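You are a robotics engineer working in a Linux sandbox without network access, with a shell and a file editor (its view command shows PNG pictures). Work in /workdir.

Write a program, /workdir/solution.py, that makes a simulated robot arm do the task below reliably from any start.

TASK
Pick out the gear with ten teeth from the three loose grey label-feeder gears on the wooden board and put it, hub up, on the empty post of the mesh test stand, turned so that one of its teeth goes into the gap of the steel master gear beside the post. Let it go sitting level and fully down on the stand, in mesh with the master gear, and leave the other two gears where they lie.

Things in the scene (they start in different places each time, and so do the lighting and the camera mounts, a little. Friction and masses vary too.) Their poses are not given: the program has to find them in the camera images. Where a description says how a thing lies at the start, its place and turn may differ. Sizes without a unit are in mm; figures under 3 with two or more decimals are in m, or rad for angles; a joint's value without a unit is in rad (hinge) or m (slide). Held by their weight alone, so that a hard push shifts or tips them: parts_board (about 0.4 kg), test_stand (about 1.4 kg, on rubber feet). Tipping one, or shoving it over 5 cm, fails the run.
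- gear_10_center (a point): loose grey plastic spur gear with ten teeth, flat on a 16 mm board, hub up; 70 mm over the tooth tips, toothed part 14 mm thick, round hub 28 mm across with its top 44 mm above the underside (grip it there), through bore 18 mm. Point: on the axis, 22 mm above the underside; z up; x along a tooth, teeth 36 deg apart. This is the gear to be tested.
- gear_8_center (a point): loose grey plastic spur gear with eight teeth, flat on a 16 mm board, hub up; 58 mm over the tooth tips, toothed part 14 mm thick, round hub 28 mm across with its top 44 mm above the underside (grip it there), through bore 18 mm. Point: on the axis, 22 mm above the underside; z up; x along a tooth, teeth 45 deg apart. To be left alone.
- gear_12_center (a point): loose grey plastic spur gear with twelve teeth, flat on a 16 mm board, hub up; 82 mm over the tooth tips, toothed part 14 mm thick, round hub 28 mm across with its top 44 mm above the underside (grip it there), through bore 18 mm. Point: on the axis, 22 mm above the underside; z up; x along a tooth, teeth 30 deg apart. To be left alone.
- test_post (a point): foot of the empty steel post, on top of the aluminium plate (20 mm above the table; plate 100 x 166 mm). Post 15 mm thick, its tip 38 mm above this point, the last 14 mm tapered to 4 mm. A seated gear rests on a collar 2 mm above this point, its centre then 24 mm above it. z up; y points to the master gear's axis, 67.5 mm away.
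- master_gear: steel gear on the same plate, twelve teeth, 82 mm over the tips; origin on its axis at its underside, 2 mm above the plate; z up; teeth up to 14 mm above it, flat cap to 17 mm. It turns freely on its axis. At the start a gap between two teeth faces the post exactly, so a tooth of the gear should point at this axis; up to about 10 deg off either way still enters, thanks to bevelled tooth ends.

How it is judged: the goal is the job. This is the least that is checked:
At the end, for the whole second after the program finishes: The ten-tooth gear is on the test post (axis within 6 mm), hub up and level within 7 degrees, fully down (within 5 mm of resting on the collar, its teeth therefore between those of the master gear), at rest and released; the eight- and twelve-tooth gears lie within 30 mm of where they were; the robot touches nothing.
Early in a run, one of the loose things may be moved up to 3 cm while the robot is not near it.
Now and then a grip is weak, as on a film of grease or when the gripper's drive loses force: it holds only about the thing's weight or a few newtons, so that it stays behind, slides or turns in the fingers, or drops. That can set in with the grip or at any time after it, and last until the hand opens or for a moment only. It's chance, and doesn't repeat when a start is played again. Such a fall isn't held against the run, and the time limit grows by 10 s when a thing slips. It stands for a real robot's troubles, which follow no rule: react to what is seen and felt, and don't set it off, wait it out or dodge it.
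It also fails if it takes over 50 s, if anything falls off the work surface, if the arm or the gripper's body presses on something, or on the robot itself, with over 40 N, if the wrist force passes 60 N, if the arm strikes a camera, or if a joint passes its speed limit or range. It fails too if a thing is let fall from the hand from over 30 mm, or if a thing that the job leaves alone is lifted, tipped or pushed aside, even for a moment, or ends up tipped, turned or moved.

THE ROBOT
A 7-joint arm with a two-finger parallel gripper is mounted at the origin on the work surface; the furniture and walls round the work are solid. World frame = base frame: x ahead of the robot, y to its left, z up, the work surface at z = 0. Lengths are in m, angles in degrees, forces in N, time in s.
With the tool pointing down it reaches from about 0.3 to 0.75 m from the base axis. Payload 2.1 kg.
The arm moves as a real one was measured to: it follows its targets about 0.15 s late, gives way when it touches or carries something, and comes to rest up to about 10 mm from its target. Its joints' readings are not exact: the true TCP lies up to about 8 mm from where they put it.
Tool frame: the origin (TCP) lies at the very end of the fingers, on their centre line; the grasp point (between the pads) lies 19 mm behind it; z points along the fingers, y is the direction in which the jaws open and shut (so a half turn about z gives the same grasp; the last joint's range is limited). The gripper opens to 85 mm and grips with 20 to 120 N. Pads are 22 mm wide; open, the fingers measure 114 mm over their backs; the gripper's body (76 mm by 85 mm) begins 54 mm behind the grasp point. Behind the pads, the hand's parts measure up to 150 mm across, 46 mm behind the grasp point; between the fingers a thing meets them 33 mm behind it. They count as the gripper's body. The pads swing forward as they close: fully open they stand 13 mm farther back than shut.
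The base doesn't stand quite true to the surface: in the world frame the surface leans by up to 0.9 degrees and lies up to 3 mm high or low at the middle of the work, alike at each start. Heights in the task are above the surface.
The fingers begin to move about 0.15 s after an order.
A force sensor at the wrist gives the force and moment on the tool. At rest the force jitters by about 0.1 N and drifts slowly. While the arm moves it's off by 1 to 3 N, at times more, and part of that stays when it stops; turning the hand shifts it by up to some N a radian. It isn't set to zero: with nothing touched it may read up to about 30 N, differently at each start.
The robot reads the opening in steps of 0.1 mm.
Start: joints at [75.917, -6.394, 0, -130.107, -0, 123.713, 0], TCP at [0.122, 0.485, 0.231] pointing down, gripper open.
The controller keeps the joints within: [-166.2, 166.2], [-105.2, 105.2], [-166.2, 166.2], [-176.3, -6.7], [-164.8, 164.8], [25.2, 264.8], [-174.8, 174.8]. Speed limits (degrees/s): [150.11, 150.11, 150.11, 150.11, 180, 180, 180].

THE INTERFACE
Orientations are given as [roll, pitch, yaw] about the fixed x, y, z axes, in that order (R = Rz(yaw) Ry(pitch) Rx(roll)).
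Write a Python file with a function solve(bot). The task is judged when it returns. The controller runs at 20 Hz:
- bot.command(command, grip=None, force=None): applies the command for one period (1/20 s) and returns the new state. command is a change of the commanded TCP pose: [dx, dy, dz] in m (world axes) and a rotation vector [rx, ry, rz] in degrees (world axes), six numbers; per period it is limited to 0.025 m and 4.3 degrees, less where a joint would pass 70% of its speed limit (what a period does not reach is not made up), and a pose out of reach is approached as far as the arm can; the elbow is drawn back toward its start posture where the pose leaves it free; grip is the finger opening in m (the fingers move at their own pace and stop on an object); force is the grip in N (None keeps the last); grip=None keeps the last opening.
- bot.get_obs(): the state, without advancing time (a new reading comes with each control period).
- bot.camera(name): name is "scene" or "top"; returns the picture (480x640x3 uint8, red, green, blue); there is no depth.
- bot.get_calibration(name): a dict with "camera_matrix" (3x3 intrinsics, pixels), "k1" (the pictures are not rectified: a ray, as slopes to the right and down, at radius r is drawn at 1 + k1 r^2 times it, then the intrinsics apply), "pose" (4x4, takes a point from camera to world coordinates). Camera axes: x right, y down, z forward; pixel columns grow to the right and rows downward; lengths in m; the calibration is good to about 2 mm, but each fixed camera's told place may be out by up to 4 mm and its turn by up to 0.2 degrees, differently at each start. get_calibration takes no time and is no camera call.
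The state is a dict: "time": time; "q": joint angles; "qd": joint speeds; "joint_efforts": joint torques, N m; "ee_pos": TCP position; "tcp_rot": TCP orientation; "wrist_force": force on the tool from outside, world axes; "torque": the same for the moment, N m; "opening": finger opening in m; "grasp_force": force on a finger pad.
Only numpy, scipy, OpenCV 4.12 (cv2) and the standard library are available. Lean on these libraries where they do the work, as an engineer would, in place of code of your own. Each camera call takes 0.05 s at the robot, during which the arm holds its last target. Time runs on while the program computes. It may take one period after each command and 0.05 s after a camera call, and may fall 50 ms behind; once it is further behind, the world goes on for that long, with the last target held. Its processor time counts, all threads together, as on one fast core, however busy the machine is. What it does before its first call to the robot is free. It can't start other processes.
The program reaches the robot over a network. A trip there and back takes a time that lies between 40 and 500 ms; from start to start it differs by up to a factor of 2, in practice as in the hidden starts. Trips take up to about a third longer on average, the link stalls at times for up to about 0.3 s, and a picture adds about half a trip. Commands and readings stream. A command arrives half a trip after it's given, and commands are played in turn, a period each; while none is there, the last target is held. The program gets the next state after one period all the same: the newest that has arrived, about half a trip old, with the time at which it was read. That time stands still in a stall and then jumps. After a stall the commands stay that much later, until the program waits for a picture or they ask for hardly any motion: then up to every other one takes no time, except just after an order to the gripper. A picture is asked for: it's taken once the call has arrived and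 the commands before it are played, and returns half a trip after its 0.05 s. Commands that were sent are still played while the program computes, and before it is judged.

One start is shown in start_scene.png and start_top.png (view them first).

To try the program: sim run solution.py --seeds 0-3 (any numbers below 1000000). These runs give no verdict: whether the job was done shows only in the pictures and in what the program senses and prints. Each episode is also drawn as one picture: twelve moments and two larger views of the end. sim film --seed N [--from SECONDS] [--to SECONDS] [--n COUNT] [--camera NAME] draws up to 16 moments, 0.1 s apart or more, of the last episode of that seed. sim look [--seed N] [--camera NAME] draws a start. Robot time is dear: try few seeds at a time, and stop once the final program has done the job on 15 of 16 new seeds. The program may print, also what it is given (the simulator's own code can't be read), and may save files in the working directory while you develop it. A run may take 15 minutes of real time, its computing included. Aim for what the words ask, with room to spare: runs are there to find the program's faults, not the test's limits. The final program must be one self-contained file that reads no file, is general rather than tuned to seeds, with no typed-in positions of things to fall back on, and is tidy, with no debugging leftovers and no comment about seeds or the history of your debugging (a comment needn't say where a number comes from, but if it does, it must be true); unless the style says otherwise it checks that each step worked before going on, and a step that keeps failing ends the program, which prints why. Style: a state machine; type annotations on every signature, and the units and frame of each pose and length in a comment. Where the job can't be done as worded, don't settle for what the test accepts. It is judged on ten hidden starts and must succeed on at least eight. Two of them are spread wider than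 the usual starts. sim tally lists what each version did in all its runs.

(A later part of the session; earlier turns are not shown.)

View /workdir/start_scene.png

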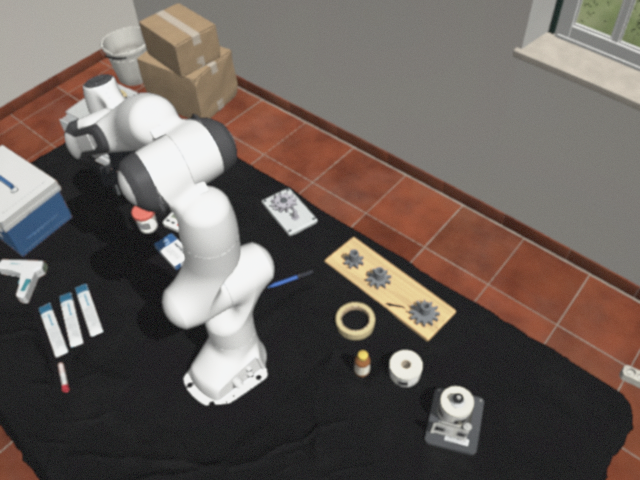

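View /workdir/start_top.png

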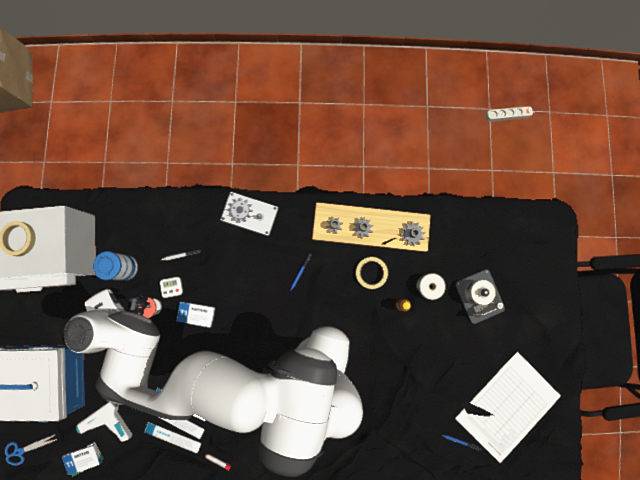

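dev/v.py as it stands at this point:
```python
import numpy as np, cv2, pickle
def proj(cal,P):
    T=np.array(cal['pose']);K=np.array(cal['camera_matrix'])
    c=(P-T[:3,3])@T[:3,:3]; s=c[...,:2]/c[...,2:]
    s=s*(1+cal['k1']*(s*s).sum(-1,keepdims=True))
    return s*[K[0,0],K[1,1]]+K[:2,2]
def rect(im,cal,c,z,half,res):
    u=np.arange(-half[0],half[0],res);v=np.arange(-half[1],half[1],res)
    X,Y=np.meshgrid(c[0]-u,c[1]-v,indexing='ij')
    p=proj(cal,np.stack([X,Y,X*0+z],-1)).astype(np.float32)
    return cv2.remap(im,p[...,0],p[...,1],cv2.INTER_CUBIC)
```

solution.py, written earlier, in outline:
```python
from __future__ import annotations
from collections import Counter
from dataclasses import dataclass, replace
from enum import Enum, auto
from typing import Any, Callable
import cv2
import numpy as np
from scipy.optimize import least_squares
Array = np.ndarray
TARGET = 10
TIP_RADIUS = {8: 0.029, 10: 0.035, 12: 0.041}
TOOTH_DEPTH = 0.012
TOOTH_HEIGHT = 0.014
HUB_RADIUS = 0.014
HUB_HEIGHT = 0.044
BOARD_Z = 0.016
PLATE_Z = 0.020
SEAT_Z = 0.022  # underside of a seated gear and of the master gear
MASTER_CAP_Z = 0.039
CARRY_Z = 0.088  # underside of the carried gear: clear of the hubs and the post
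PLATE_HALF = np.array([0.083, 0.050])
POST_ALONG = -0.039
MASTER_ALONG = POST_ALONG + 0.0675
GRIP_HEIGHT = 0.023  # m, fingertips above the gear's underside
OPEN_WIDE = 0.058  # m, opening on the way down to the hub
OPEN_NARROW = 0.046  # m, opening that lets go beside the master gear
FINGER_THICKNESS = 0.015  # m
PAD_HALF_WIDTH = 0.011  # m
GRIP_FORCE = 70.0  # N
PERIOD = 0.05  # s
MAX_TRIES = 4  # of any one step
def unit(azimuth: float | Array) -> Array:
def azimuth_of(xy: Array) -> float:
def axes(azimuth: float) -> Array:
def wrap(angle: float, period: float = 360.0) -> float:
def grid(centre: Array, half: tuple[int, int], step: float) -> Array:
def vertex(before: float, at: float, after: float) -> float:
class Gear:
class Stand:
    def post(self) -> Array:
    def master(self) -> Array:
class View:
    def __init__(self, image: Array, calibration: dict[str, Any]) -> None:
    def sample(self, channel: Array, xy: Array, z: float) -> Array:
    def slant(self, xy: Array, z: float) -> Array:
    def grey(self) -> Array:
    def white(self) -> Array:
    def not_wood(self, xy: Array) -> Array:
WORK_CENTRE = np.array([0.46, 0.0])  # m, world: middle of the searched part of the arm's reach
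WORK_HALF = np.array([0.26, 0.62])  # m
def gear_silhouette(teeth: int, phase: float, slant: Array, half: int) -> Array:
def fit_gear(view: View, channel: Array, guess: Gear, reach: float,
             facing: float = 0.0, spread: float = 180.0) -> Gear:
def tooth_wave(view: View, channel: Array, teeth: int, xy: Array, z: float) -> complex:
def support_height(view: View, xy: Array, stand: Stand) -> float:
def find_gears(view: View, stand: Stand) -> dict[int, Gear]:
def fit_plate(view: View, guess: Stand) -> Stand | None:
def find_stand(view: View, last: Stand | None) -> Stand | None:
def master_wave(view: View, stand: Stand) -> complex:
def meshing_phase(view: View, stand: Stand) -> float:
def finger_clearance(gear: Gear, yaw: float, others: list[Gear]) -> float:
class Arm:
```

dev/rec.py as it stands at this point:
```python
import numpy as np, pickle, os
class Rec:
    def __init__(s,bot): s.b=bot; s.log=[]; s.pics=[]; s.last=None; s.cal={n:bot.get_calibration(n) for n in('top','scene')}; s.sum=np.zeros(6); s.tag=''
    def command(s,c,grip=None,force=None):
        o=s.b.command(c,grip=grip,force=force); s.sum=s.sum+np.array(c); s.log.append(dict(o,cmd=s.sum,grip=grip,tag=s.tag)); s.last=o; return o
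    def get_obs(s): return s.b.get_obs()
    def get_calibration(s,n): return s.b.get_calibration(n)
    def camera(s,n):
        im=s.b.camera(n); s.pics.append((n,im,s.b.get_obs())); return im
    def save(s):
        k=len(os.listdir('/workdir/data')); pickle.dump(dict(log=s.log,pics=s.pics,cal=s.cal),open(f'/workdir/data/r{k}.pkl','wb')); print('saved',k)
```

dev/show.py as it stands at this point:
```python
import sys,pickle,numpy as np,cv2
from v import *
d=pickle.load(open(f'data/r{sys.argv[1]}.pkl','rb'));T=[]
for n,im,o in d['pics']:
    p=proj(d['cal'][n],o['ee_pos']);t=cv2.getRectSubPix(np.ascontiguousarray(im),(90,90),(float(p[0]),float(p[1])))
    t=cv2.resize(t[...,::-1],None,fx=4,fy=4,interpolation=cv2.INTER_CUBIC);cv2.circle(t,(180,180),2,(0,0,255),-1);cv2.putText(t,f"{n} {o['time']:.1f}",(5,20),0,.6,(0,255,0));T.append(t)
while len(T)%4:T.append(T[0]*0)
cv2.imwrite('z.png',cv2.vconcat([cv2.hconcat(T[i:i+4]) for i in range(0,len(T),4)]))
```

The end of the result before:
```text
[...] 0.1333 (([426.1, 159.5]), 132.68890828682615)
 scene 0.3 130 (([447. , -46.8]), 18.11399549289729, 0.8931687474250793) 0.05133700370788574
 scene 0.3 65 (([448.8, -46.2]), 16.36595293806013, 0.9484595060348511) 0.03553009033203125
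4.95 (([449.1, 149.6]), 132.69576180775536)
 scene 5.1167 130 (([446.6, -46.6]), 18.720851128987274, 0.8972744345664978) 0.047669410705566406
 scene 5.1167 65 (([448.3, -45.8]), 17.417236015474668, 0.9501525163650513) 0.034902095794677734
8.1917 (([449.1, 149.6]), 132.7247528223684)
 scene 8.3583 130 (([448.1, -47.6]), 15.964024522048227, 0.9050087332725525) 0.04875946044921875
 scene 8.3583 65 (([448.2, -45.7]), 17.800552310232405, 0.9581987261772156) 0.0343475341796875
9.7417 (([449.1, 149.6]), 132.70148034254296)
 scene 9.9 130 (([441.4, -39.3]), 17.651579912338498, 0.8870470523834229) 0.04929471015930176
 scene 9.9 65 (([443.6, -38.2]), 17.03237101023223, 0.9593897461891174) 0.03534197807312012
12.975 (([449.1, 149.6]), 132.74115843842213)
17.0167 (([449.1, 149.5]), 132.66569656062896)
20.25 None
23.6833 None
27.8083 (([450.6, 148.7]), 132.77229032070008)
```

```bash
cd /workdir; cat > dev/w.py <<'E'
import sys; sys.path[:0]=['/workdir/dev','/workdir']
import numpy as np; np.set_printoptions(precision=4,suppress=True)
from rec import Rec
import solution
def solve(b):
    bot=Rec(b)
    try: solution.solve(bot)
    finally: bot.save()
E
sim run dev/w.py --seeds 0-3
```

```text
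seed 0: ran (24.68 s, 0.78 s of it while the program computed)
  peaks (forces smoothed over 0.04 s; joint_speed as a share of its limit): {'wrist_N': 11.8, 'joint_speed': 0.22}
  printed:
      0.0 s  SURVEY
      0.0 s  APPROACH
      5.9 s  GRASP
    held 0.9843611717224121 0.9860223531723022 [ 0.0008 -0.0027] -1.3810699268734794
    grip [ 0.0014 -0.0002] 0.024762488217035097 0.026467
     10.3 s  LIFT
    stand [ 0.0028 -0.0169] -0.0005577317246263647 0.21054652294651532
     11.6 s  CARRY
     15.9 s  INSERT
    press -0.006014684830828183 [0.0004 0.0019] [-2.5114 -0.0567  8.9741] [-179.1495    0.7534   39.7907]
     19.5 s  RELEASE
     20.5 s  WITHDRAW
     22.9 s  SURVEY
    Gear(teeth=10, xy=array([0.4286, 0.2394]), z=0.022, phase=0.3875153504924689, score=0.9604555368423462) [ 0.0017 -0.0012] -1.0185385495877028
     22.9 s  the gear sits on the post, in mesh
    saved 5
seed 1: ran (20.43 s, 0.78 s of it while the program computed)
  peaks (forces smoothed over 0.04 s; joint_speed as a share of its limit): {'wrist_N': 8.71, 'joint_speed': 0.2}
  printed:
      0.0 s  SURVEY
      0.0 s  APPROACH
      4.5 s  GRASP
    held 0.9561620354652405 0.9496845006942749 [0.0004 0.0075] 0.09669622538700295
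    grip [ 0.0064 -0.006 ] 0.022931690537868504 0.026201000000000002
      8.4 s  LIFT
    stand [ 0.023 -0.01 ] 0.024979364265021786 0.017627338735962894
      9.7 s  CARRY
     11.6 s  INSERT
    press -0.0012869971958320015 [0.0005 0.0011] [-3.5489 -0.2257  8.5248] [-178.7955    0.6479   43.1109]
     15.0 s  RELEASE
     15.9 s  WITHDRAW
     18.7 s  SURVEY
    Gear(teeth=10, xy=array([0.4484, 0.1508]), z=0.022, phase=24.87792676196014, score=0.9518352746963501) [-0.0007  0.0014] 0.22159707444046717
     18.7 s  the gear sits on the post, in mesh
    saved 3
seed 2: ran (24.79 s, 2.27 s of it while the program computed)
  peaks (forces smoothed over 0.04 s; joint_speed as a share of its limit): {'wrist_N': 9.76, 'joint_speed': 0.2}
  printed:
      0.0 s  SURVEY
      0.0 s  APPROACH
      4.9 s  GRASP
    held 0.9659745693206787 0.9695185422897339 [0.0001 0.0004] -0.05532904067307243
    grip [ 0.0018 -0.0002] 0.022492020455865624 0.026201000000000002
      8.8 s  LIFT
    stand [0.0147 0.0102] -0.030132447924884787 -0.5199966722340008
     10.1 s  CARRY
     13.5 s  INSERT
    press -0.003502363887106265 [0.001  0.0022] [-2.4708  0.0623  9.4646] [-179.3011    0.8661   36.7635]
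     17.0 s  RELEASE
     17.9 s  WITHDRAW
     20.3 s  SURVEY
    Gear(teeth=10, xy=array([0.417 , 0.2713]), z=0.022, phase=5.3506620349518625, score=0.8336295485496521) [ 0.0006 -0.0059] -0.4642497330603135
     20.3 s  no ten-tooth gear is seen lying flat
     20.3 s  SURVEY
    Gear(teeth=10, xy=array([0.4169, 0.2712]), z=0.022, phase=5.363581837132013, score=0.8335226774215698) [ 0.0006 -0.006 ] -0.4915351264653225
     20.3 s  no ten-tooth gear is seen lying flat
     20.3 s  SURVEY
    Gear(teeth=10, xy=array([0.4169, 0.2713]), z=0.022, phase=5.33569057154342, score=0.8323662877082825) [ 0.0006 -0.0059] -0.4456187771093596
     20.3 s  no ten-tooth gear is seen lying flat
     20.3 s  SURVEY
    Gear(teeth=10, xy=array([0.417 , 0.2712]), z=0.022, phase=5.352547990301844, score=0.832031786441803) [ 0.0006 -0.006 ] -0.4865754893302494
    Giving up: no ten-tooth gear is seen lying flat (4 times)
    saved 6
seed 3: ran (22.24 s, 0.74 s of it while the program computed)
  peaks (forces smoothed over 0.04 s; joint_speed as a share of its limit): {'wrist_N': 9.9, 'joint_speed': 0.21}
  printed:
      0.0 s  SURVEY
      0.0 s  APPROACH
      5.0 s  GRASP
    held 0.9771760702133179 0.9819481372833252 [ 0.0008 -0.0018] 0.15062038651926812
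    grip [0.0008 0.0018] 0.022247144126352612 0.026467
      8.9 s  LIFT
    stand [ 0.0209 -0.0082] 0.020692490817253884 0.2719270757551442
     10.2 s  CARRY
     13.4 s  INSERT
    press -0.002908141772939063 [0.0008 0.0011] [-3.6053 -0.7174 10.2349] [-179.1571    0.9527   32.17  ]
     16.8 s  RELEASE
     17.8 s  WITHDRAW
     20.5 s  SURVEY
    Gear(teeth=10, xy=array([0.4109, 0.1607]), z=0.022, phase=1.7214501502623671, score=0.829477846622467) [0.0006 0.0001] -0.021364299067215597
     20.5 s  the gear sits on the post, in mesh
    saved 4
seed 0 drawn, picture: /workdir/pics/film_7_0.png
seed 1 drawn, picture: /workdir/pics/film_7_1.png
seed 2 drawn, picture: /workdir/pics/film_7_2.png
seed 3 drawn, picture: /workdir/pics/film_7_3.png
4 run
```

```bash
cd /workdir; cat > dev/fin.py <<'E'
import sys,pickle;sys.path.insert(0,'.')
from solution import *
from v import rect
T=[]
for k in sys.argv[1:]:
    d=pickle.load(open(f'data/r{k}.pkl','rb'));P=d['pics']
    top=[p for p in P if p[0]=='top'][-1];sc=[p for p in P if p[0]=='scene'][-1]
    s=find_stand(View(top[1],d['cal']['top']),None)
    for n,im,o in (top,sc):
        t=rect(im,d['cal'][n],s.post+.02*unit(s.heading),.036,(.09,.09),.0004)[...,::-1].copy();cv2.putText(t,k,(5,20),0,.7,(0,255,0));T.append(t)
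while len(T)%4:T.append(T[0]*0)
cv2.imwrite('z.png',cv2.vconcat([cv2.hconcat(T[i:i+4]) for i in range(0,len(T),4)]))
E
python3 dev/fin.py 3 4 5 6
cat > dev/log.py <<'E'
import pickle,numpy as np,sys
np.set_printoptions(suppress=True,linewidth=200)
L=pickle.load(open(f'data/r{sys.argv[1]}.pkl','rb'))['log'];a,b,n=float(sys.argv[2]),float(sys.argv[3]),int(sys.argv[4])
for o in L[::n]:
  if a<o['time']<b: print(round(o['time'],2),np.round(o['cmd'][:3]*1e3+[121.6,484.6,231.2],1),np.round(o['ee_pos']*1e3,1),np.round(o['tcp_rot'][2],1),np.round(o['wrist_force']-L[0]['wrist_force'],1),np.round(o['torque']-L[0]['torque'],2),round(o['opening'],4),round(o['grasp_force'],1))
E
python3 dev/log.py 5 5 21 3
```

View /workdir/z.png

```text
5.03 [ 394.9 -368.8  121. ] [ 393.3 -357.9  124.2] 21.8 [ 1.7 -1.5 -0.2] [-0.1   0.03  0.03] 0.058 0.0
5.17 [ 394.6 -369.1  121. ] [ 388.9 -363.4  123.2] 21.3 [ 1.2 -2.1 -0.2] [-0.12  0.04  0.02] 0.058 0.0
5.66 [ 394.5 -369.1  119.6] [ 390.6 -363.2  122.1] 21.3 [ 1.7 -1.2  0.1] [-0.1   0.02  0.02] 0.058 0.0
5.81 [ 393.4 -369.4  106. ] [ 390.7 -363.2  122. ] 21.3 [ 1.7 -1.1  0.2] [-0.09  0.04  0.02] 0.058 0.0
5.97 [ 393.  -369.5  101. ] [ 390.3 -363.6  116.9] 21.3 [ 2.4 -1.3  1.7] [-0.1  -0.    0.02] 0.058 0.0
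6.12 [ 393.  -369.5  101. ] [ 388.3 -364.6  104.1] 21.3 [ 1.4 -1.  -0.6] [-0.1   0.03  0.01] 0.058 0.0
6.26 [ 393.9 -370.4  101. ] [ 388.9 -364.9   99.6] 21.3 [ 1.3 -1.2 -0.2] [-0.08  0.01  0.02] 0.058 0.0
6.42 [ 395.  -371.7  101. ] [ 390.1 -365.5   99.7] 21.2 [ 1.3 -1.  -0.1] [-0.1   0.02  0.02] 0.058 0.0
6.57 [ 395.7 -372.8  101. ] [ 391.6 -366.4  100.4] 21.2 [ 1.3 -1.4 -0. ] [-0.11  0.01  0.02] 0.058 0.0
6.72 [ 396.  -373.7  101. ] [ 392.9 -367.1  101. ] 21.1 [ 1.7 -1.2  0.2] [-0.09  0.03  0.02] 0.058 0.0
6.87 [ 395.9 -374.4  101. ] [ 393.7 -367.5  101.2] 21.1 [ 1.5 -1.1  0.2] [-0.09  0.03  0.03] 0.058 0.0
7.02 [ 395.7 -374.9  101. ] [ 394.2 -367.8  101.3] 21.0 [ 1.4 -1.1  0.1] [-0.11  0.04  0.03] 0.058 0.0
7.16 [ 395.3 -375.4  101. ] [ 394.1 -368.3  101.2] 21.0 [ 1.6 -0.9  0.3] [-0.1   0.04  0.02] 0.058 0.0
7.31 [ 395.2 -375.5  101. ] [ 393.8 -368.9  101.1] 21.1 [ 1.7 -1.1  0.1] [-0.1   0.04  0.03] 0.058 0.0
7.47 [ 395.1 -375.6   98. ] [ 393.5 -369.3  100.9] 21.2 [ 1.6 -1.2  0. ] [-0.11  0.04  0.03] 0.058 0.0
7.62 [ 394.9 -375.6   89. ] [ 393.6 -369.2  100.6] 21.3 [ 1.7 -1.1  0.3] [-0.12  0.03  0.02] 0.058 0.0
7.76 [ 394.8 -375.8   80. ] [ 393.3 -368.8   97. ] 21.3 [ 1.5 -0.9  0.9] [-0.11  0.03  0.01] 0.058 0.0
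7.91 [ 394.8 -375.9   71. ] [ 392.6 -369.1   87.2] 21.3 [ 1.5 -0.4  0.8] [-0.12  0.03  0.02] 0.058 0.0
8.07 [ 394.9 -376.    62. ] [ 392.4 -369.8   76. ] 21.3 [ 1.4 -0.7 -0. ] [-0.11  0.02  0.01] 0.058 0.0
8.22 [ 395.1 -375.9   54.3] [ 392.5 -370.2   67. ] 21.3 [ 1.3 -1.   0.4] [-0.11  0.02  0.02] 0.058 0.0
8.36 [ 395.2 -375.6   48.6] [ 392.6 -370.3   59.4] 21.4 [ 1.5 -2.   0.2] [-0.12  0.01  0.02] 0.058 0.0
8.52 [ 395.3 -375.4   44.6] [ 392.8 -370.2   52.4] 21.4 [ 1.4 -0.9 -0. ] [-0.12  0.03  0.03] 0.058 0.0
8.66 [ 395.3 -375.2   42. ] [ 393.2 -370.1   48. ] 21.4 [ 1.7 -1.8 -0.3] [-0.12  0.02  0.02] 0.058 0.0
8.82 [ 395.2 -375.    40.2] [ 393.5 -369.9   45. ] 21.4 [ 1.6 -1.1 -0.1] [-0.11  0.02  0.01] 0.058 0.0
8.96 [ 395. -375.   39.] [ 393.7 -369.7   43.3] 21.4 [ 1.6 -1.4  0.1] [-0.11  0.04  0.02] 0.058 0.0
9.11 [ 394.8 -374.9   38.1] [ 393.7 -369.7   42. ] 21.5 [ 1.4 -1.3  0.2] [-0.12  0.03  0.02] 0.058 0.0
9.27 [ 394.6 -374.8   37.2] [ 393.5 -369.8   41. ] 21.6 [ 1.8 -1.3  0.3] [-0.12  0.01  0.02] 0.058 0.0
9.42 [ 394.4 -374.7   36.3] [ 393.3 -369.8   40.2] 21.7 [ 1.7 -1.2  0.3] [-0.13  0.02  0.02] 0.058 0.0
9.57 [ 394.4 -374.7   36. ] [ 393.1 -369.7   39.3] 21.8 [ 1.7 -1.3  0.2] [-0.12  0.02  0.01] 0.058 0.0
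9.71 [ 394.4 -374.7   36. ] [ 393.  -369.7   38.6] 21.8 [ 1.6 -1.3 -0. ] [-0.12  0.03  0.01] 0.058 0.0
9.87 [ 394.4 -374.7   36. ] [ 394.5 -372.1   39.5] 21.9 [ 0.1  2.  11.7] [0.79 0.31 0.02] 0.036 6.4
10.02 [ 394.4 -374.7   36. ] [ 395.4 -372.2   40.8] 22.0 [ 1.1 -1.2  4.8] [-0.23  0.12  0.01] 0.0265 69.3
10.16 [ 394.4 -374.7   36. ] [ 395.4 -372.2   40.8] 22.1 [ 1.1 -0.6  7.6] [-0.07  0.12  0.01] 0.0265 69.6
10.48 [ 394.4 -374.7   36.7] [ 395.3 -372.2   40.8] 22.1 [ 0.9 -0.4  8.5] [-0.01  0.17  0.01] 0.0265 69.8
10.64 [ 394.4 -374.7   46.5] [ 395.4 -372.2   40.8] 22.1 [ 0.9 -0.7  7.1] [-0.04  0.16  0.  ] 0.0265 69.7
10.79 [ 394.4 -374.7   65.3] [ 395.5 -372.4   41.2] 22.1 [ 1.2 -1.3 -1.1] [-0.1   0.05  0.01] 0.0265 68.7
10.94 [ 394.4 -374.7   87.4] [ 398.4 -375.1   48.2] 22.1 [ 1.9 -1.6 -2.4] [-0.12  0.06  0.02] 0.0265 68.7
11.09 [ 394.4 -374.7  106.2] [ 402.  -377.7   69.9] 22.2 [ 2.1 -2.4 -1.5] [-0.1   0.05  0.04] 0.0265 68.7
11.23 [ 394.4 -374.7  116. ] [ 402.3 -377.4   94.3] 22.2 [ 1.4 -0.5 -0.1] [-0.1   0.06  0.03] 0.0265 68.7
11.39 [ 394.4 -374.7  116.7] [ 400.7 -375.9  111.9] 22.2 [ 1.5 -1.3  0.1] [-0.08  0.08  0.04] 0.0265 68.7
11.54 [ 394.4 -374.7  116.7] [ 399.6 -375.   115. ] 22.2 [ 1.7 -1.5 -1.4] [-0.09  0.08  0.03] 0.0265 68.7
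11.83 [ 395.2 -373.7  116.7] [ 399.1 -374.4  114.5] 22.2 [ 1.6 -1.2 -0.9] [-0.09  0.07  0.04] 0.0265 68.7
11.98 [ 399.4 -368.5  116.7] [ 399.3 -374.1  114.5] 22.2 [ 1.6 -1.4 -0.8] [-0.12  0.09  0.03] 0.0265 68.7
12.13 [ 406.9 -358.7  116.7] [ 402.2 -370.9  114.4] 22.3 [ 1.4 -1.7 -1.1] [-0.13  0.11  0.02] 0.0265 68.7
12.28 [ 417.4 -344.4  116.7] [ 408.8 -363.   114. ] 22.6 [ 1.3 -1.3 -1. ] [-0.14  0.09  0.04] 0.0265 68.7
12.43 [ 430.1 -325.5  116.7] [ 418.6 -350.4  113.4] 23.0 [ 0.9 -1.3 -0.4] [-0.14  0.1   0.02] 0.0265 68.7
12.57 [ 444.3 -302.1  116.7] [ 430.8 -333.6  112.6] 23.5 [ 1.7 -0.3 -1. ] [-0.1   0.05  0.02] 0.0265 68.7
12.73 [ 459.1 -274.3  116.7] [ 445.7 -311.   111.5] 24.2 [ 1.1 -2.1 -0.5] [-0.16  0.08  0.03] 0.0265 68.7
12.88 [ 473.7 -242.4  116.7] [ 461.  -284.6  110.5] 25.0 [ 0.8 -1.2 -0.7] [-0.16  0.07  0.02] 0.0265 68.7
13.03 [ 487.  -206.9  116.7] [ 476.3 -253.   110.4] 25.9 [ 1.9 -1.9 -0.4] [-0.16  0.05  0.02] 0.0265 68.7
13.18 [ 498.3 -168.3  116.7] [ 490.1 -217.6  110.8] 26.9 [ 1.6 -1.  -0.5] [-0.16  0.03  0.02] 0.0265 68.7
13.33 [ 506.9 -127.5  116.7] [ 501.7 -179.1  110.9] 28.0 [ 2.1 -1.4 -0.8] [-0.14  0.01  0.02] 0.0265 68.7
13.47 [512.2 -85.4 116.7] [ 510.3 -140.4  111. ] 29.0 [ 0.9 -0.6 -0.2] [-0.14  0.    0.02] 0.0265 68.7
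13.63 [514.1 -42.9 116.7] [516.5 -95.5 111.1] 30.2 [ 1.  -0.7 -1.5] [-0.14 -0.02  0.01] 0.0265 68.7
13.78 [512.5  -0.9 116.7] [518.9 -52.5 111.1] 31.3 [ 1.5 -1.5 -0.1] [-0.13 -0.02  0.01] 0.0265 68.7
13.93 [507.7  39.4 116.7] [517.5  -9.7 111.3] 32.5 [ 0.7 -1.4 -0.8] [-0.12 -0.03  0.02] 0.0265 68.7
14.08 [500.1  77.3 116.7] [512.8  31.4 111.4] 33.6 [ 1.4 -0.2  0.6] [-0.11 -0.05  0.  ] 0.0265 68.7
14.23 [490.4 112.1 116.7] [505.1  70.3 111.5] 34.6 [ 1.2 -0.5 -1.4] [-0.1  -0.04  0.01] 0.0265 68.7
14.38 [479.4 143.2 116.7] [495.2 106.  111.7] 35.6 [ 1.8 -1.5 -0.7] [-0.09 -0.06  0.  ] 0.0265 68.7
14.53 [467.9 170.2 116.7] [484.4 136.3 111.7] 36.5 [ 1.8 -0.2 -0.5] [-0.07 -0.06  0.  ] 0.0265 68.7
14.68 [456.8 192.8 116.7] [472.4 164.4 111.9] 37.4 [ 1.3 -0.5 -1. ] [-0.07 -0.06  0.01] 0.0265 68.7
14.83 [446.7 211.1 116.7] [459.8 189.3 112. ] 38.2 [ 0.5 -0.2 -1.5] [-0.06 -0.05  0.01] 0.0265 68.7
14.98 [438.4 224.9 116.7] [449.  208.3 112. ] 38.8 [ 0.7 -0.3 -1.4] [-0.04 -0.05 -0.  ] 0.0265 68.7
15.12 [432.3 234.4 116.7] [440.3 222.4 112.1] 39.3 [ 0.8 -0.3 -0.9] [-0.04 -0.05  0.01] 0.0265 68.7
15.28 [429.  239.4 116.7] [432.6 234.  112.2] 39.7 [ 1.2 -0.2 -1. ] [-0.04 -0.04  0.  ] 0.0265 68.7
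15.43 [428.3 240.4 116.7] [428.  240.9 112.3] 39.9 [ 1.2 -0.4 -1. ] [-0.02 -0.04 -0.  ] 0.0265 68.7
15.58 [428.3 240.4 116.7] [426.5 242.6 112.3] 40.0 [ 1.1 -0.7 -1. ] [-0.03 -0.03  0.01] 0.0265 68.7
15.73 [428.6 240.  116.7] [427.2 241.4 112.2] 39.9 [ 1.7 -0.6 -0.8] [-0.06 -0.06  0.01] 0.0265 68.7
15.88 [428.6 240.  116.7] [427.5 240.8 112.1] 39.8 [ 1.3 -0.6 -0.9] [-0.06 -0.06 -0.01] 0.0265 68.7
16.03 [428.7 240.  114.1] [427.7 240.6 112. ] 39.8 [ 1.3 -0.5 -0.9] [-0.05 -0.05  0.01] 0.0265 68.7
16.18 [428.9 239.9 110.1] [427.7 240.5 111.7] 39.8 [ 1.3 -0.4 -0.8] [-0.04 -0.07 -0.01] 0.0265 68.7
16.33 [429.1 240.  106.2] [426.7 239.5 109.7] 39.8 [ 1.3 -0.6 -0.8] [-0.04 -0.05  0.01] 0.0265 68.7
16.4 [429.7 240.3 102.2] [426.2 239.  108.7] 39.8 [ 0.8 -0.8 -0.7] [-0.05 -0.05  0.01] 0.0265 68.7
16.63 [430.5 240.9  98.2] [425.  238.1 105.9] 39.8 [ 1.3 -0.6 -0.9] [-0.04 -0.03 -0.  ] 0.0265 68.7
16.78 [431.5 241.5  94.3] [425.2 238.3 104.1] 39.8 [ 1.1 -0.5 -0.6] [-0.03 -0.04  0.01] 0.0265 68.7
16.93 [432.4 242.1  90.3] [425.5 238.8 100.3] 39.8 [ 1.5 -0.8 -0.8] [-0.05 -0.04  0.01] 0.0265 68.7
17.07 [433.2 242.5  86.4] [425.8 239.4  95.5] 39.8 [ 1.5 -0.8 -0.6] [-0.05 -0.04  0.01] 0.0265 68.7
17.23 [433.8 242.8  82.4] [426.3 239.8  91.3] 39.8 [ 1.3 -0.8 -1. ] [-0.06 -0.04  0.  ] 0.0265 68.7
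17.38 [434.4 242.9  78.4] [426.7 240.2  87.3] 39.8 [ 1.2 -0.9 -1.1] [-0.07 -0.04  0.01] 0.0265 68.7
17.53 [434.8 242.9  74.5] [427.1 240.4  83.5] 39.7 [ 1.3 -0.4 -1.5] [-0.07 -0.05  0.  ] 0.0265 68.7
17.68 [435.1 242.9  70.5] [427.4 240.5  79.5] 39.7 [ 0.8 -0.4 -0.8] [-0.06 -0.04 -0.  ] 0.0265 68.7
17.83 [435.1 242.9  66.6] [427.8 240.5  75.5] 39.7 [ 1.3 -0.4 -0.7] [-0.06 -0.03  0.01] 0.0265 68.7
17.98 [435.1 242.9  62.6] [428.  240.5  71.8] 39.7 [ 1.1 -0.3 -0.5] [-0.05 -0.04  0.01] 0.0265 68.7
18.13 [435.1 242.9  58.6] [428.1 240.6  67.7] 39.7 [ 0.9 -0.6 -0.8] [-0.07 -0.05 -0.  ] 0.0265 68.7
18.27 [435.1 242.9  54.7] [428.4 241.1  64.3] 39.7 [ 1.2  0.1 -0.1] [ 0.21 -0.01 -0.  ] 0.0265 68.8
18.43 [435.1 242.9  50.7] [428.3 242.   60.8] 39.7 [ 0.9  0.2 -0.3] [ 0.14 -0.03  0.  ] 0.0265 68.8
18.58 [435.1 242.9  46.8] [428.2 242.   56.4] 39.7 [ 1.   0.5 -0.4] [ 0.23 -0.   -0.  ] 0.0265 68.8
18.73 [435.1 242.9  42.8] [428.2 242.   52.3] 39.7 [ 1.   0.5 -0.4] [ 0.24  0.01 -0.  ] 0.0265 68.8
18.88 [435.1 243.   38.8] [428.2 242.   48.4] 39.7 [ 1.2  0.6 -0.4] [ 0.24  0.01 -0.  ] 0.0265 68.8
19.03 [435.1 243.   34.9] [428.2 242.1  44.6] 39.7 [ 0.9  0.5 -0.5] [ 0.26  0.02 -0.01] 0.0265 68.8
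19.18 [435.1 243.   30.9] [428.1 242.   40.7] 39.7 [-3.6 -2.4 15.5] [-0.41  1.23  0.04] 0.0265 70.6
19.32 [434.7 242.9  30.5] [428.6 242.2  40.8] 39.7 [-0.7 -0.3  5.7] [0.06 0.52 0.01] 0.0265 69.2
19.48 [434.5 242.9  29.8] [428.6 242.3  40.8] 39.8 [-1.2 -0.4  7.6] [0.05 0.66 0.02] 0.0265 69.4
19.63 [434.4 242.9  32.7] [428.6 242.2  40.7] 39.8 [-1.4 -0.5  8.9] [-0.    0.75  0.03] 0.0265 69.5
19.78 [434.4 242.9  38.6] [428.6 242.3  40.7] 39.8 [-1.5 -0.6  9.8] [-0.01  0.81  0.03] 0.0265 69.6
19.93 [434.4 242.9  38.6] [428.8 242.4  40.8] 39.8 [-1.2 -0.5  5.9] [0.02 0.69 0.01] 0.0265 69.4
20.07 [434.4 242.9  38.6] [428.9 242.4  40.9] 39.9 [-1.5 -0.5  5.6] [0.   0.76 0.03] 0.0265 69.3
20.23 [434.4 242.9  38.6] [428.9 242.4  40.9] 39.9 [-1.6 -0.5  5.7] [0.01 0.79 0.03] 0.0265 69.3
20.38 [434.4 242.9  38.6] [429.3 241.6  40.6] 39.8 [ 1.3 -0.6  0.3] [-0.04 -0.01  0.01] 0.0422 0.0
20.53 [434.4 242.9  39.6] [430.  240.3  40.6] 39.7 [ 1.5 -0.6  0.1] [-0.05 -0.04  0.01] 0.046 0.0
20.68 [434.4 242.9  53.9] [429.8 240.5  40.6] 39.7 [ 1.5 -0.6 -0. ] [-0.05 -0.02  0.01] 0.046 0.0
20.83 [434.4 242.9  79.9] [430.4 241.   41. ] 39.8 [ 0.8 -0.8 -0.1] [-0.07  0.02  0.  ] 0.046 0.0
20.98 [434.4 242.9 107.9] [436.8 244.3  48.1] 39.8 [ 2.  -1.2 -1.7] [-0.05 -0.01  0.01] 0.046 0.0
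```

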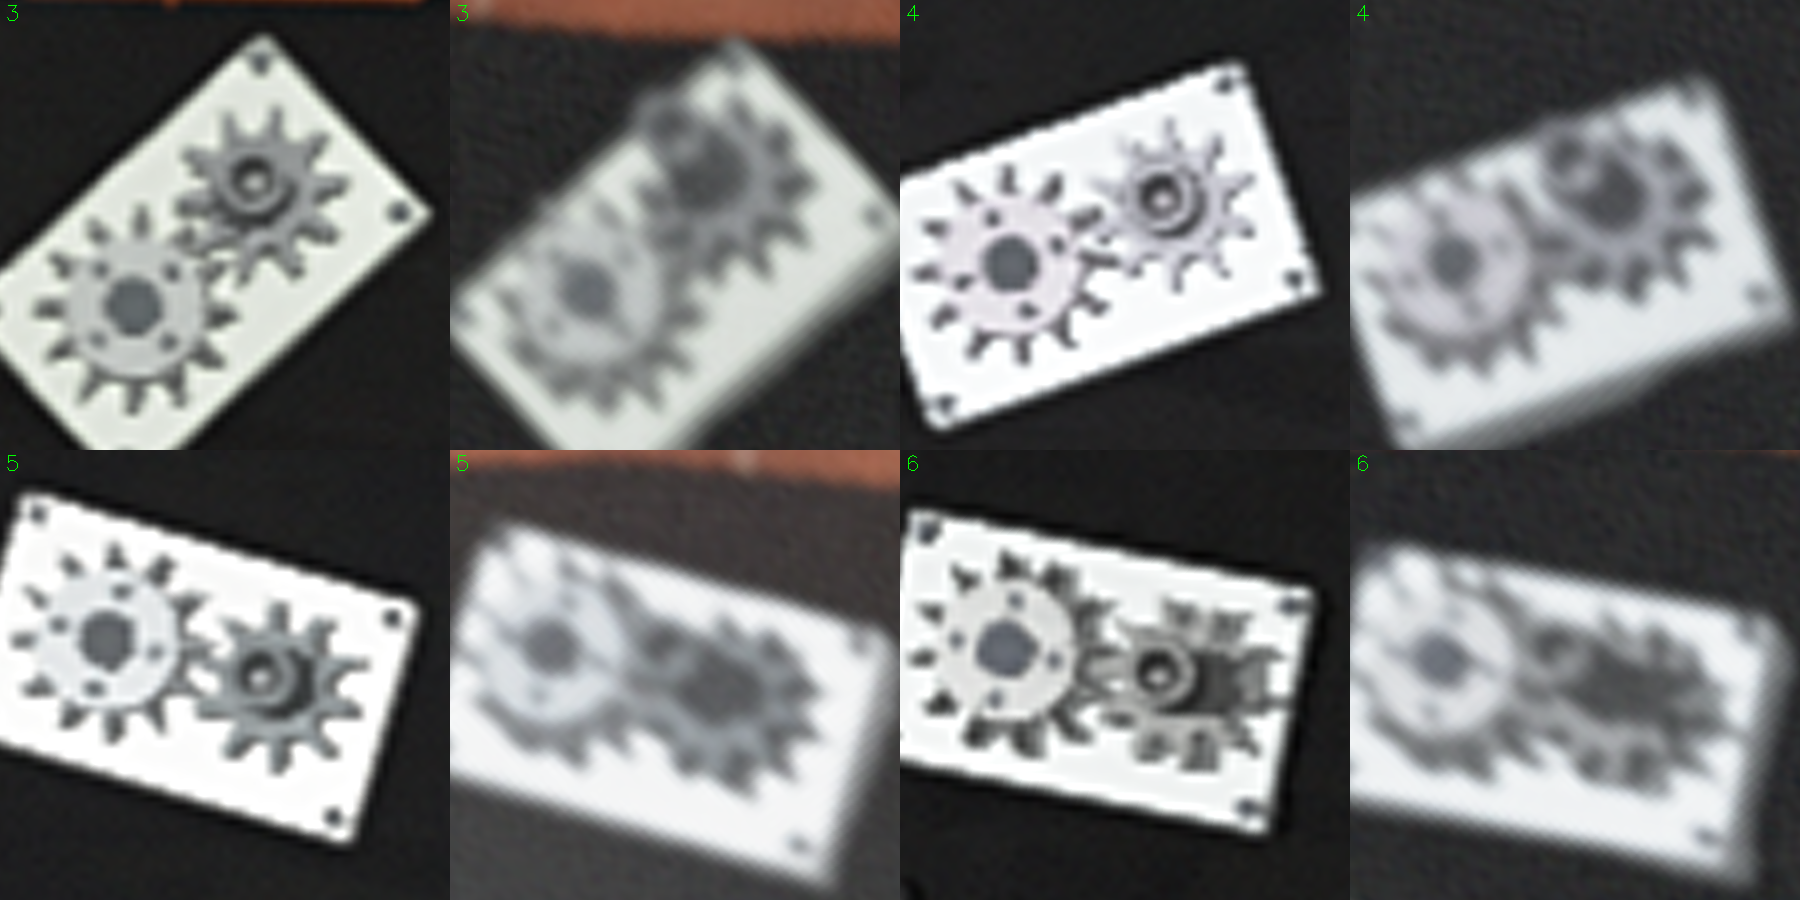

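```bash
cd /workdir; python3 - <<'E'
import pickle,numpy as np
np.set_printoptions(suppress=True,linewidth=200)
for k in (3,4,5,6):
    L=pickle.load(open(f'data/r{k}.pkl','rb'))['log']
    i=next(i for i,o in enumerate(L) if o['grip']==0.0);print(k)
    for o in L[i+3:i+14]: print(round(o['time'],2),np.round(o['ee_pos']*1e3,1),np.round(o['wrist_force']-L[i]['wrist_force'],1),np.round(o['torque']-L[i]['torque'],2),round(o['opening'],4),round(o['grasp_force'],1))
E
python3 dev/show.py 5
```

View /workdir/z.png

```text
3
7.8 [437.7 -47.3  38.7] [-0.1  0.1  0.3] [ 0.01 -0.    0.01] 0.058 0.0
7.85 [437.7 -47.3  38.5] [-0.   0.3 -0.1] [ 0.01 -0.02 -0.01] 0.0556 0.0
7.9 [437.7 -47.3  38.3] [ 0.1  0.1 -0.1] [ 0.01 -0.01 -0.  ] 0.0485 0.0
7.95 [438.  -47.3  38.4] [ 0.5 -0.6  1. ] [-0.31 -0.13 -0.  ] 0.0411 0.6
8.0 [438.3 -47.5  38.5] [ 0.5 -0.3  0.8] [-0.14 -0.11 -0.01] 0.0335 0.3
8.05 [438.5 -47.6  38.6] [-6.   0.8 18.9] [-0.18  1.47  0.01] 0.0266 62.0
8.09 [439.  -47.5  39.2] [ 0.4  0.2 -0.4] [ 0.01 -0.09 -0.01] 0.0262 68.8
8.15 [439.  -47.4  39. ] [-0.4 -0.2  2.9] [-0.18  0.13 -0.01] 0.0262 69.1
8.2 [439.  -47.4  39. ] [-0.6  0.1  3.7] [-0.15  0.14 -0.01] 0.0262 69.2
8.24 [438.9 -47.4  39. ] [-0.8  0.1  4.3] [-0.13  0.18 -0.02] 0.0262 69.3
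8.3 [439.  -47.4  39. ] [-1.   0.   5.1] [-0.18  0.24  0.  ] 0.0262 69.3
4
8.26 [ 421.7 -176.    38.6] [-0.4  0.2 -0.2] [-0.01 -0.01  0.01] 0.058 0.0
8.31 [ 421.7 -175.9   38.3] [-0.2  0.1 -0.2] [-0.02 -0.    0.  ] 0.058 0.0
8.36 [ 421.7 -175.9   38.1] [-0.   0.  -0.4] [-0.01  0.01  0.  ] 0.0575 0.0
8.42 [ 421.7 -175.9   37.9] [-0.1 -0.1 -0.5] [-0.01 -0.01  0.  ] 0.0497 0.0
8.46 [ 421.8 -175.9   37.9] [-0.1  0.  -0.4] [-0.01 -0.01  0.  ] 0.0435 0.0
8.52 [ 421.8 -175.8   37.8] [ 0.1  0.  -0.4] [-0.02 -0.01  0.  ] 0.0348 0.0
8.56 [ 421.8 -175.7   37.8] [-0.5 -1.3  4.2] [-0.67  0.    0.01] 0.0286 9.0
8.62 [ 422.7 -176.1   38.5] [ 0.7 -0.2 -1.6] [-0.07 -0.13  0.01] 0.0265 68.8
8.66 [ 422.5 -176.    38.3] [-0.7  0.1  1.6] [-0.16  0.15  0.01] 0.0265 69.1
8.71 [ 422.6 -176.    38.3] [-0.8  0.5  2.7] [0.04 0.21 0.  ] 0.0265 69.2
8.77 [ 422.6 -176.    38.3] [-1.2  0.5  3.8] [-0.03  0.27 -0.  ] 0.0265 69.3
5
9.66 [ 393.  -369.7   38.8] [ 0.1 -0.2 -0. ] [-0.01  0.01 -0.01] 0.058 0.0
9.71 [ 393.  -369.7   38.6] [-0.  -0.1 -0.3] [-0.01  0.01 -0.01] 0.058 0.0
9.77 [ 393.  -369.7   38.5] [-0.1 -0.1 -0.2] [-0.02 -0.   -0.01] 0.0509 0.0
9.82 [ 393.6 -370.5   38.8] [ 0.3 -1.2  4.7] [-0.47 -0.06 -0.01] 0.0436 2.4
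9.87 [ 394.5 -372.1   39.5] [-1.5  3.2 11.4] [ 0.9   0.29 -0.  ] 0.036 6.4
9.92 [ 395.2 -372.    40.3] [-1.6  0.8  8. ] [-0.04  0.37 -0.  ] 0.0286 9.6
9.96 [ 395.4 -372.3   41. ] [ 0.3 -0.3  0.8] [-0.01 -0.02 -0.  ] 0.0265 68.7
10.02 [ 395.4 -372.2   40.8] [-0.5 -0.   4.5] [-0.12  0.09 -0.01] 0.0265 69.3
10.07 [ 395.3 -372.2   40.8] [-0.4  0.2  5.9] [-0.03  0.06 -0.01] 0.0265 69.5
10.12 [ 395.3 -372.2   40.8] [-0.4  0.4  6.6] [ 0.03  0.08 -0.02] 0.0265 69.6
10.16 [ 395.4 -372.2   40.8] [-0.5  0.6  7.4] [ 0.04  0.1  -0.01] 0.0265 69.6
6
8.18 [ 414.6 -157.9   38.6] [-0.  -0.1 -0.1] [ 0.01  0.01 -0.  ] 0.058 0.0
8.22 [ 414.6 -157.8   38.3] [-0.1 -0.  -0.2] [-0.    0.02 -0.01] 0.0575 0.0
8.28 [ 414.6 -157.8   38.1] [-0.1 -0.  -0.3] [-0.    0.01 -0.01] 0.0509 0.0
8.32 [ 414.6 -157.7   38. ] [-0.   0.1 -0.3] [ 0.01  0.   -0.01] 0.0435 0.0
8.38 [ 414.6 -157.7   38. ] [-0.1  0.1 -0.4] [-0.    0.   -0.02] 0.036 0.0
8.43 [ 414.7 -157.7   38. ] [-0.4  1.3  3.2] [ 0.47  0.33 -0.04] 0.0285 3.1
8.47 [ 415.4 -157.9   38.8] [ 1.2 -0.5  0.4] [-0.06 -0.17 -0.01] 0.0262 68.7
8.53 [ 415.3 -157.8   38.6] [-0.4  0.7  3.3] [ 0.15  0.14 -0.02] 0.0262 69.3
8.57 [ 415.4 -157.8   38.6] [-0.7  0.2  2.8] [-0.06  0.18 -0.01] 0.0262 69.3
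8.62 [ 415.4 -157.8   38.5] [-0.8  0.2  3.7] [-0.04  0.25 -0.02] 0.0262 69.3
8.68 [ 415.4 -157.8   38.5] [-1.1  0.5  4.6] [-0.    0.32 -0.02] 0.0262 69.4
```

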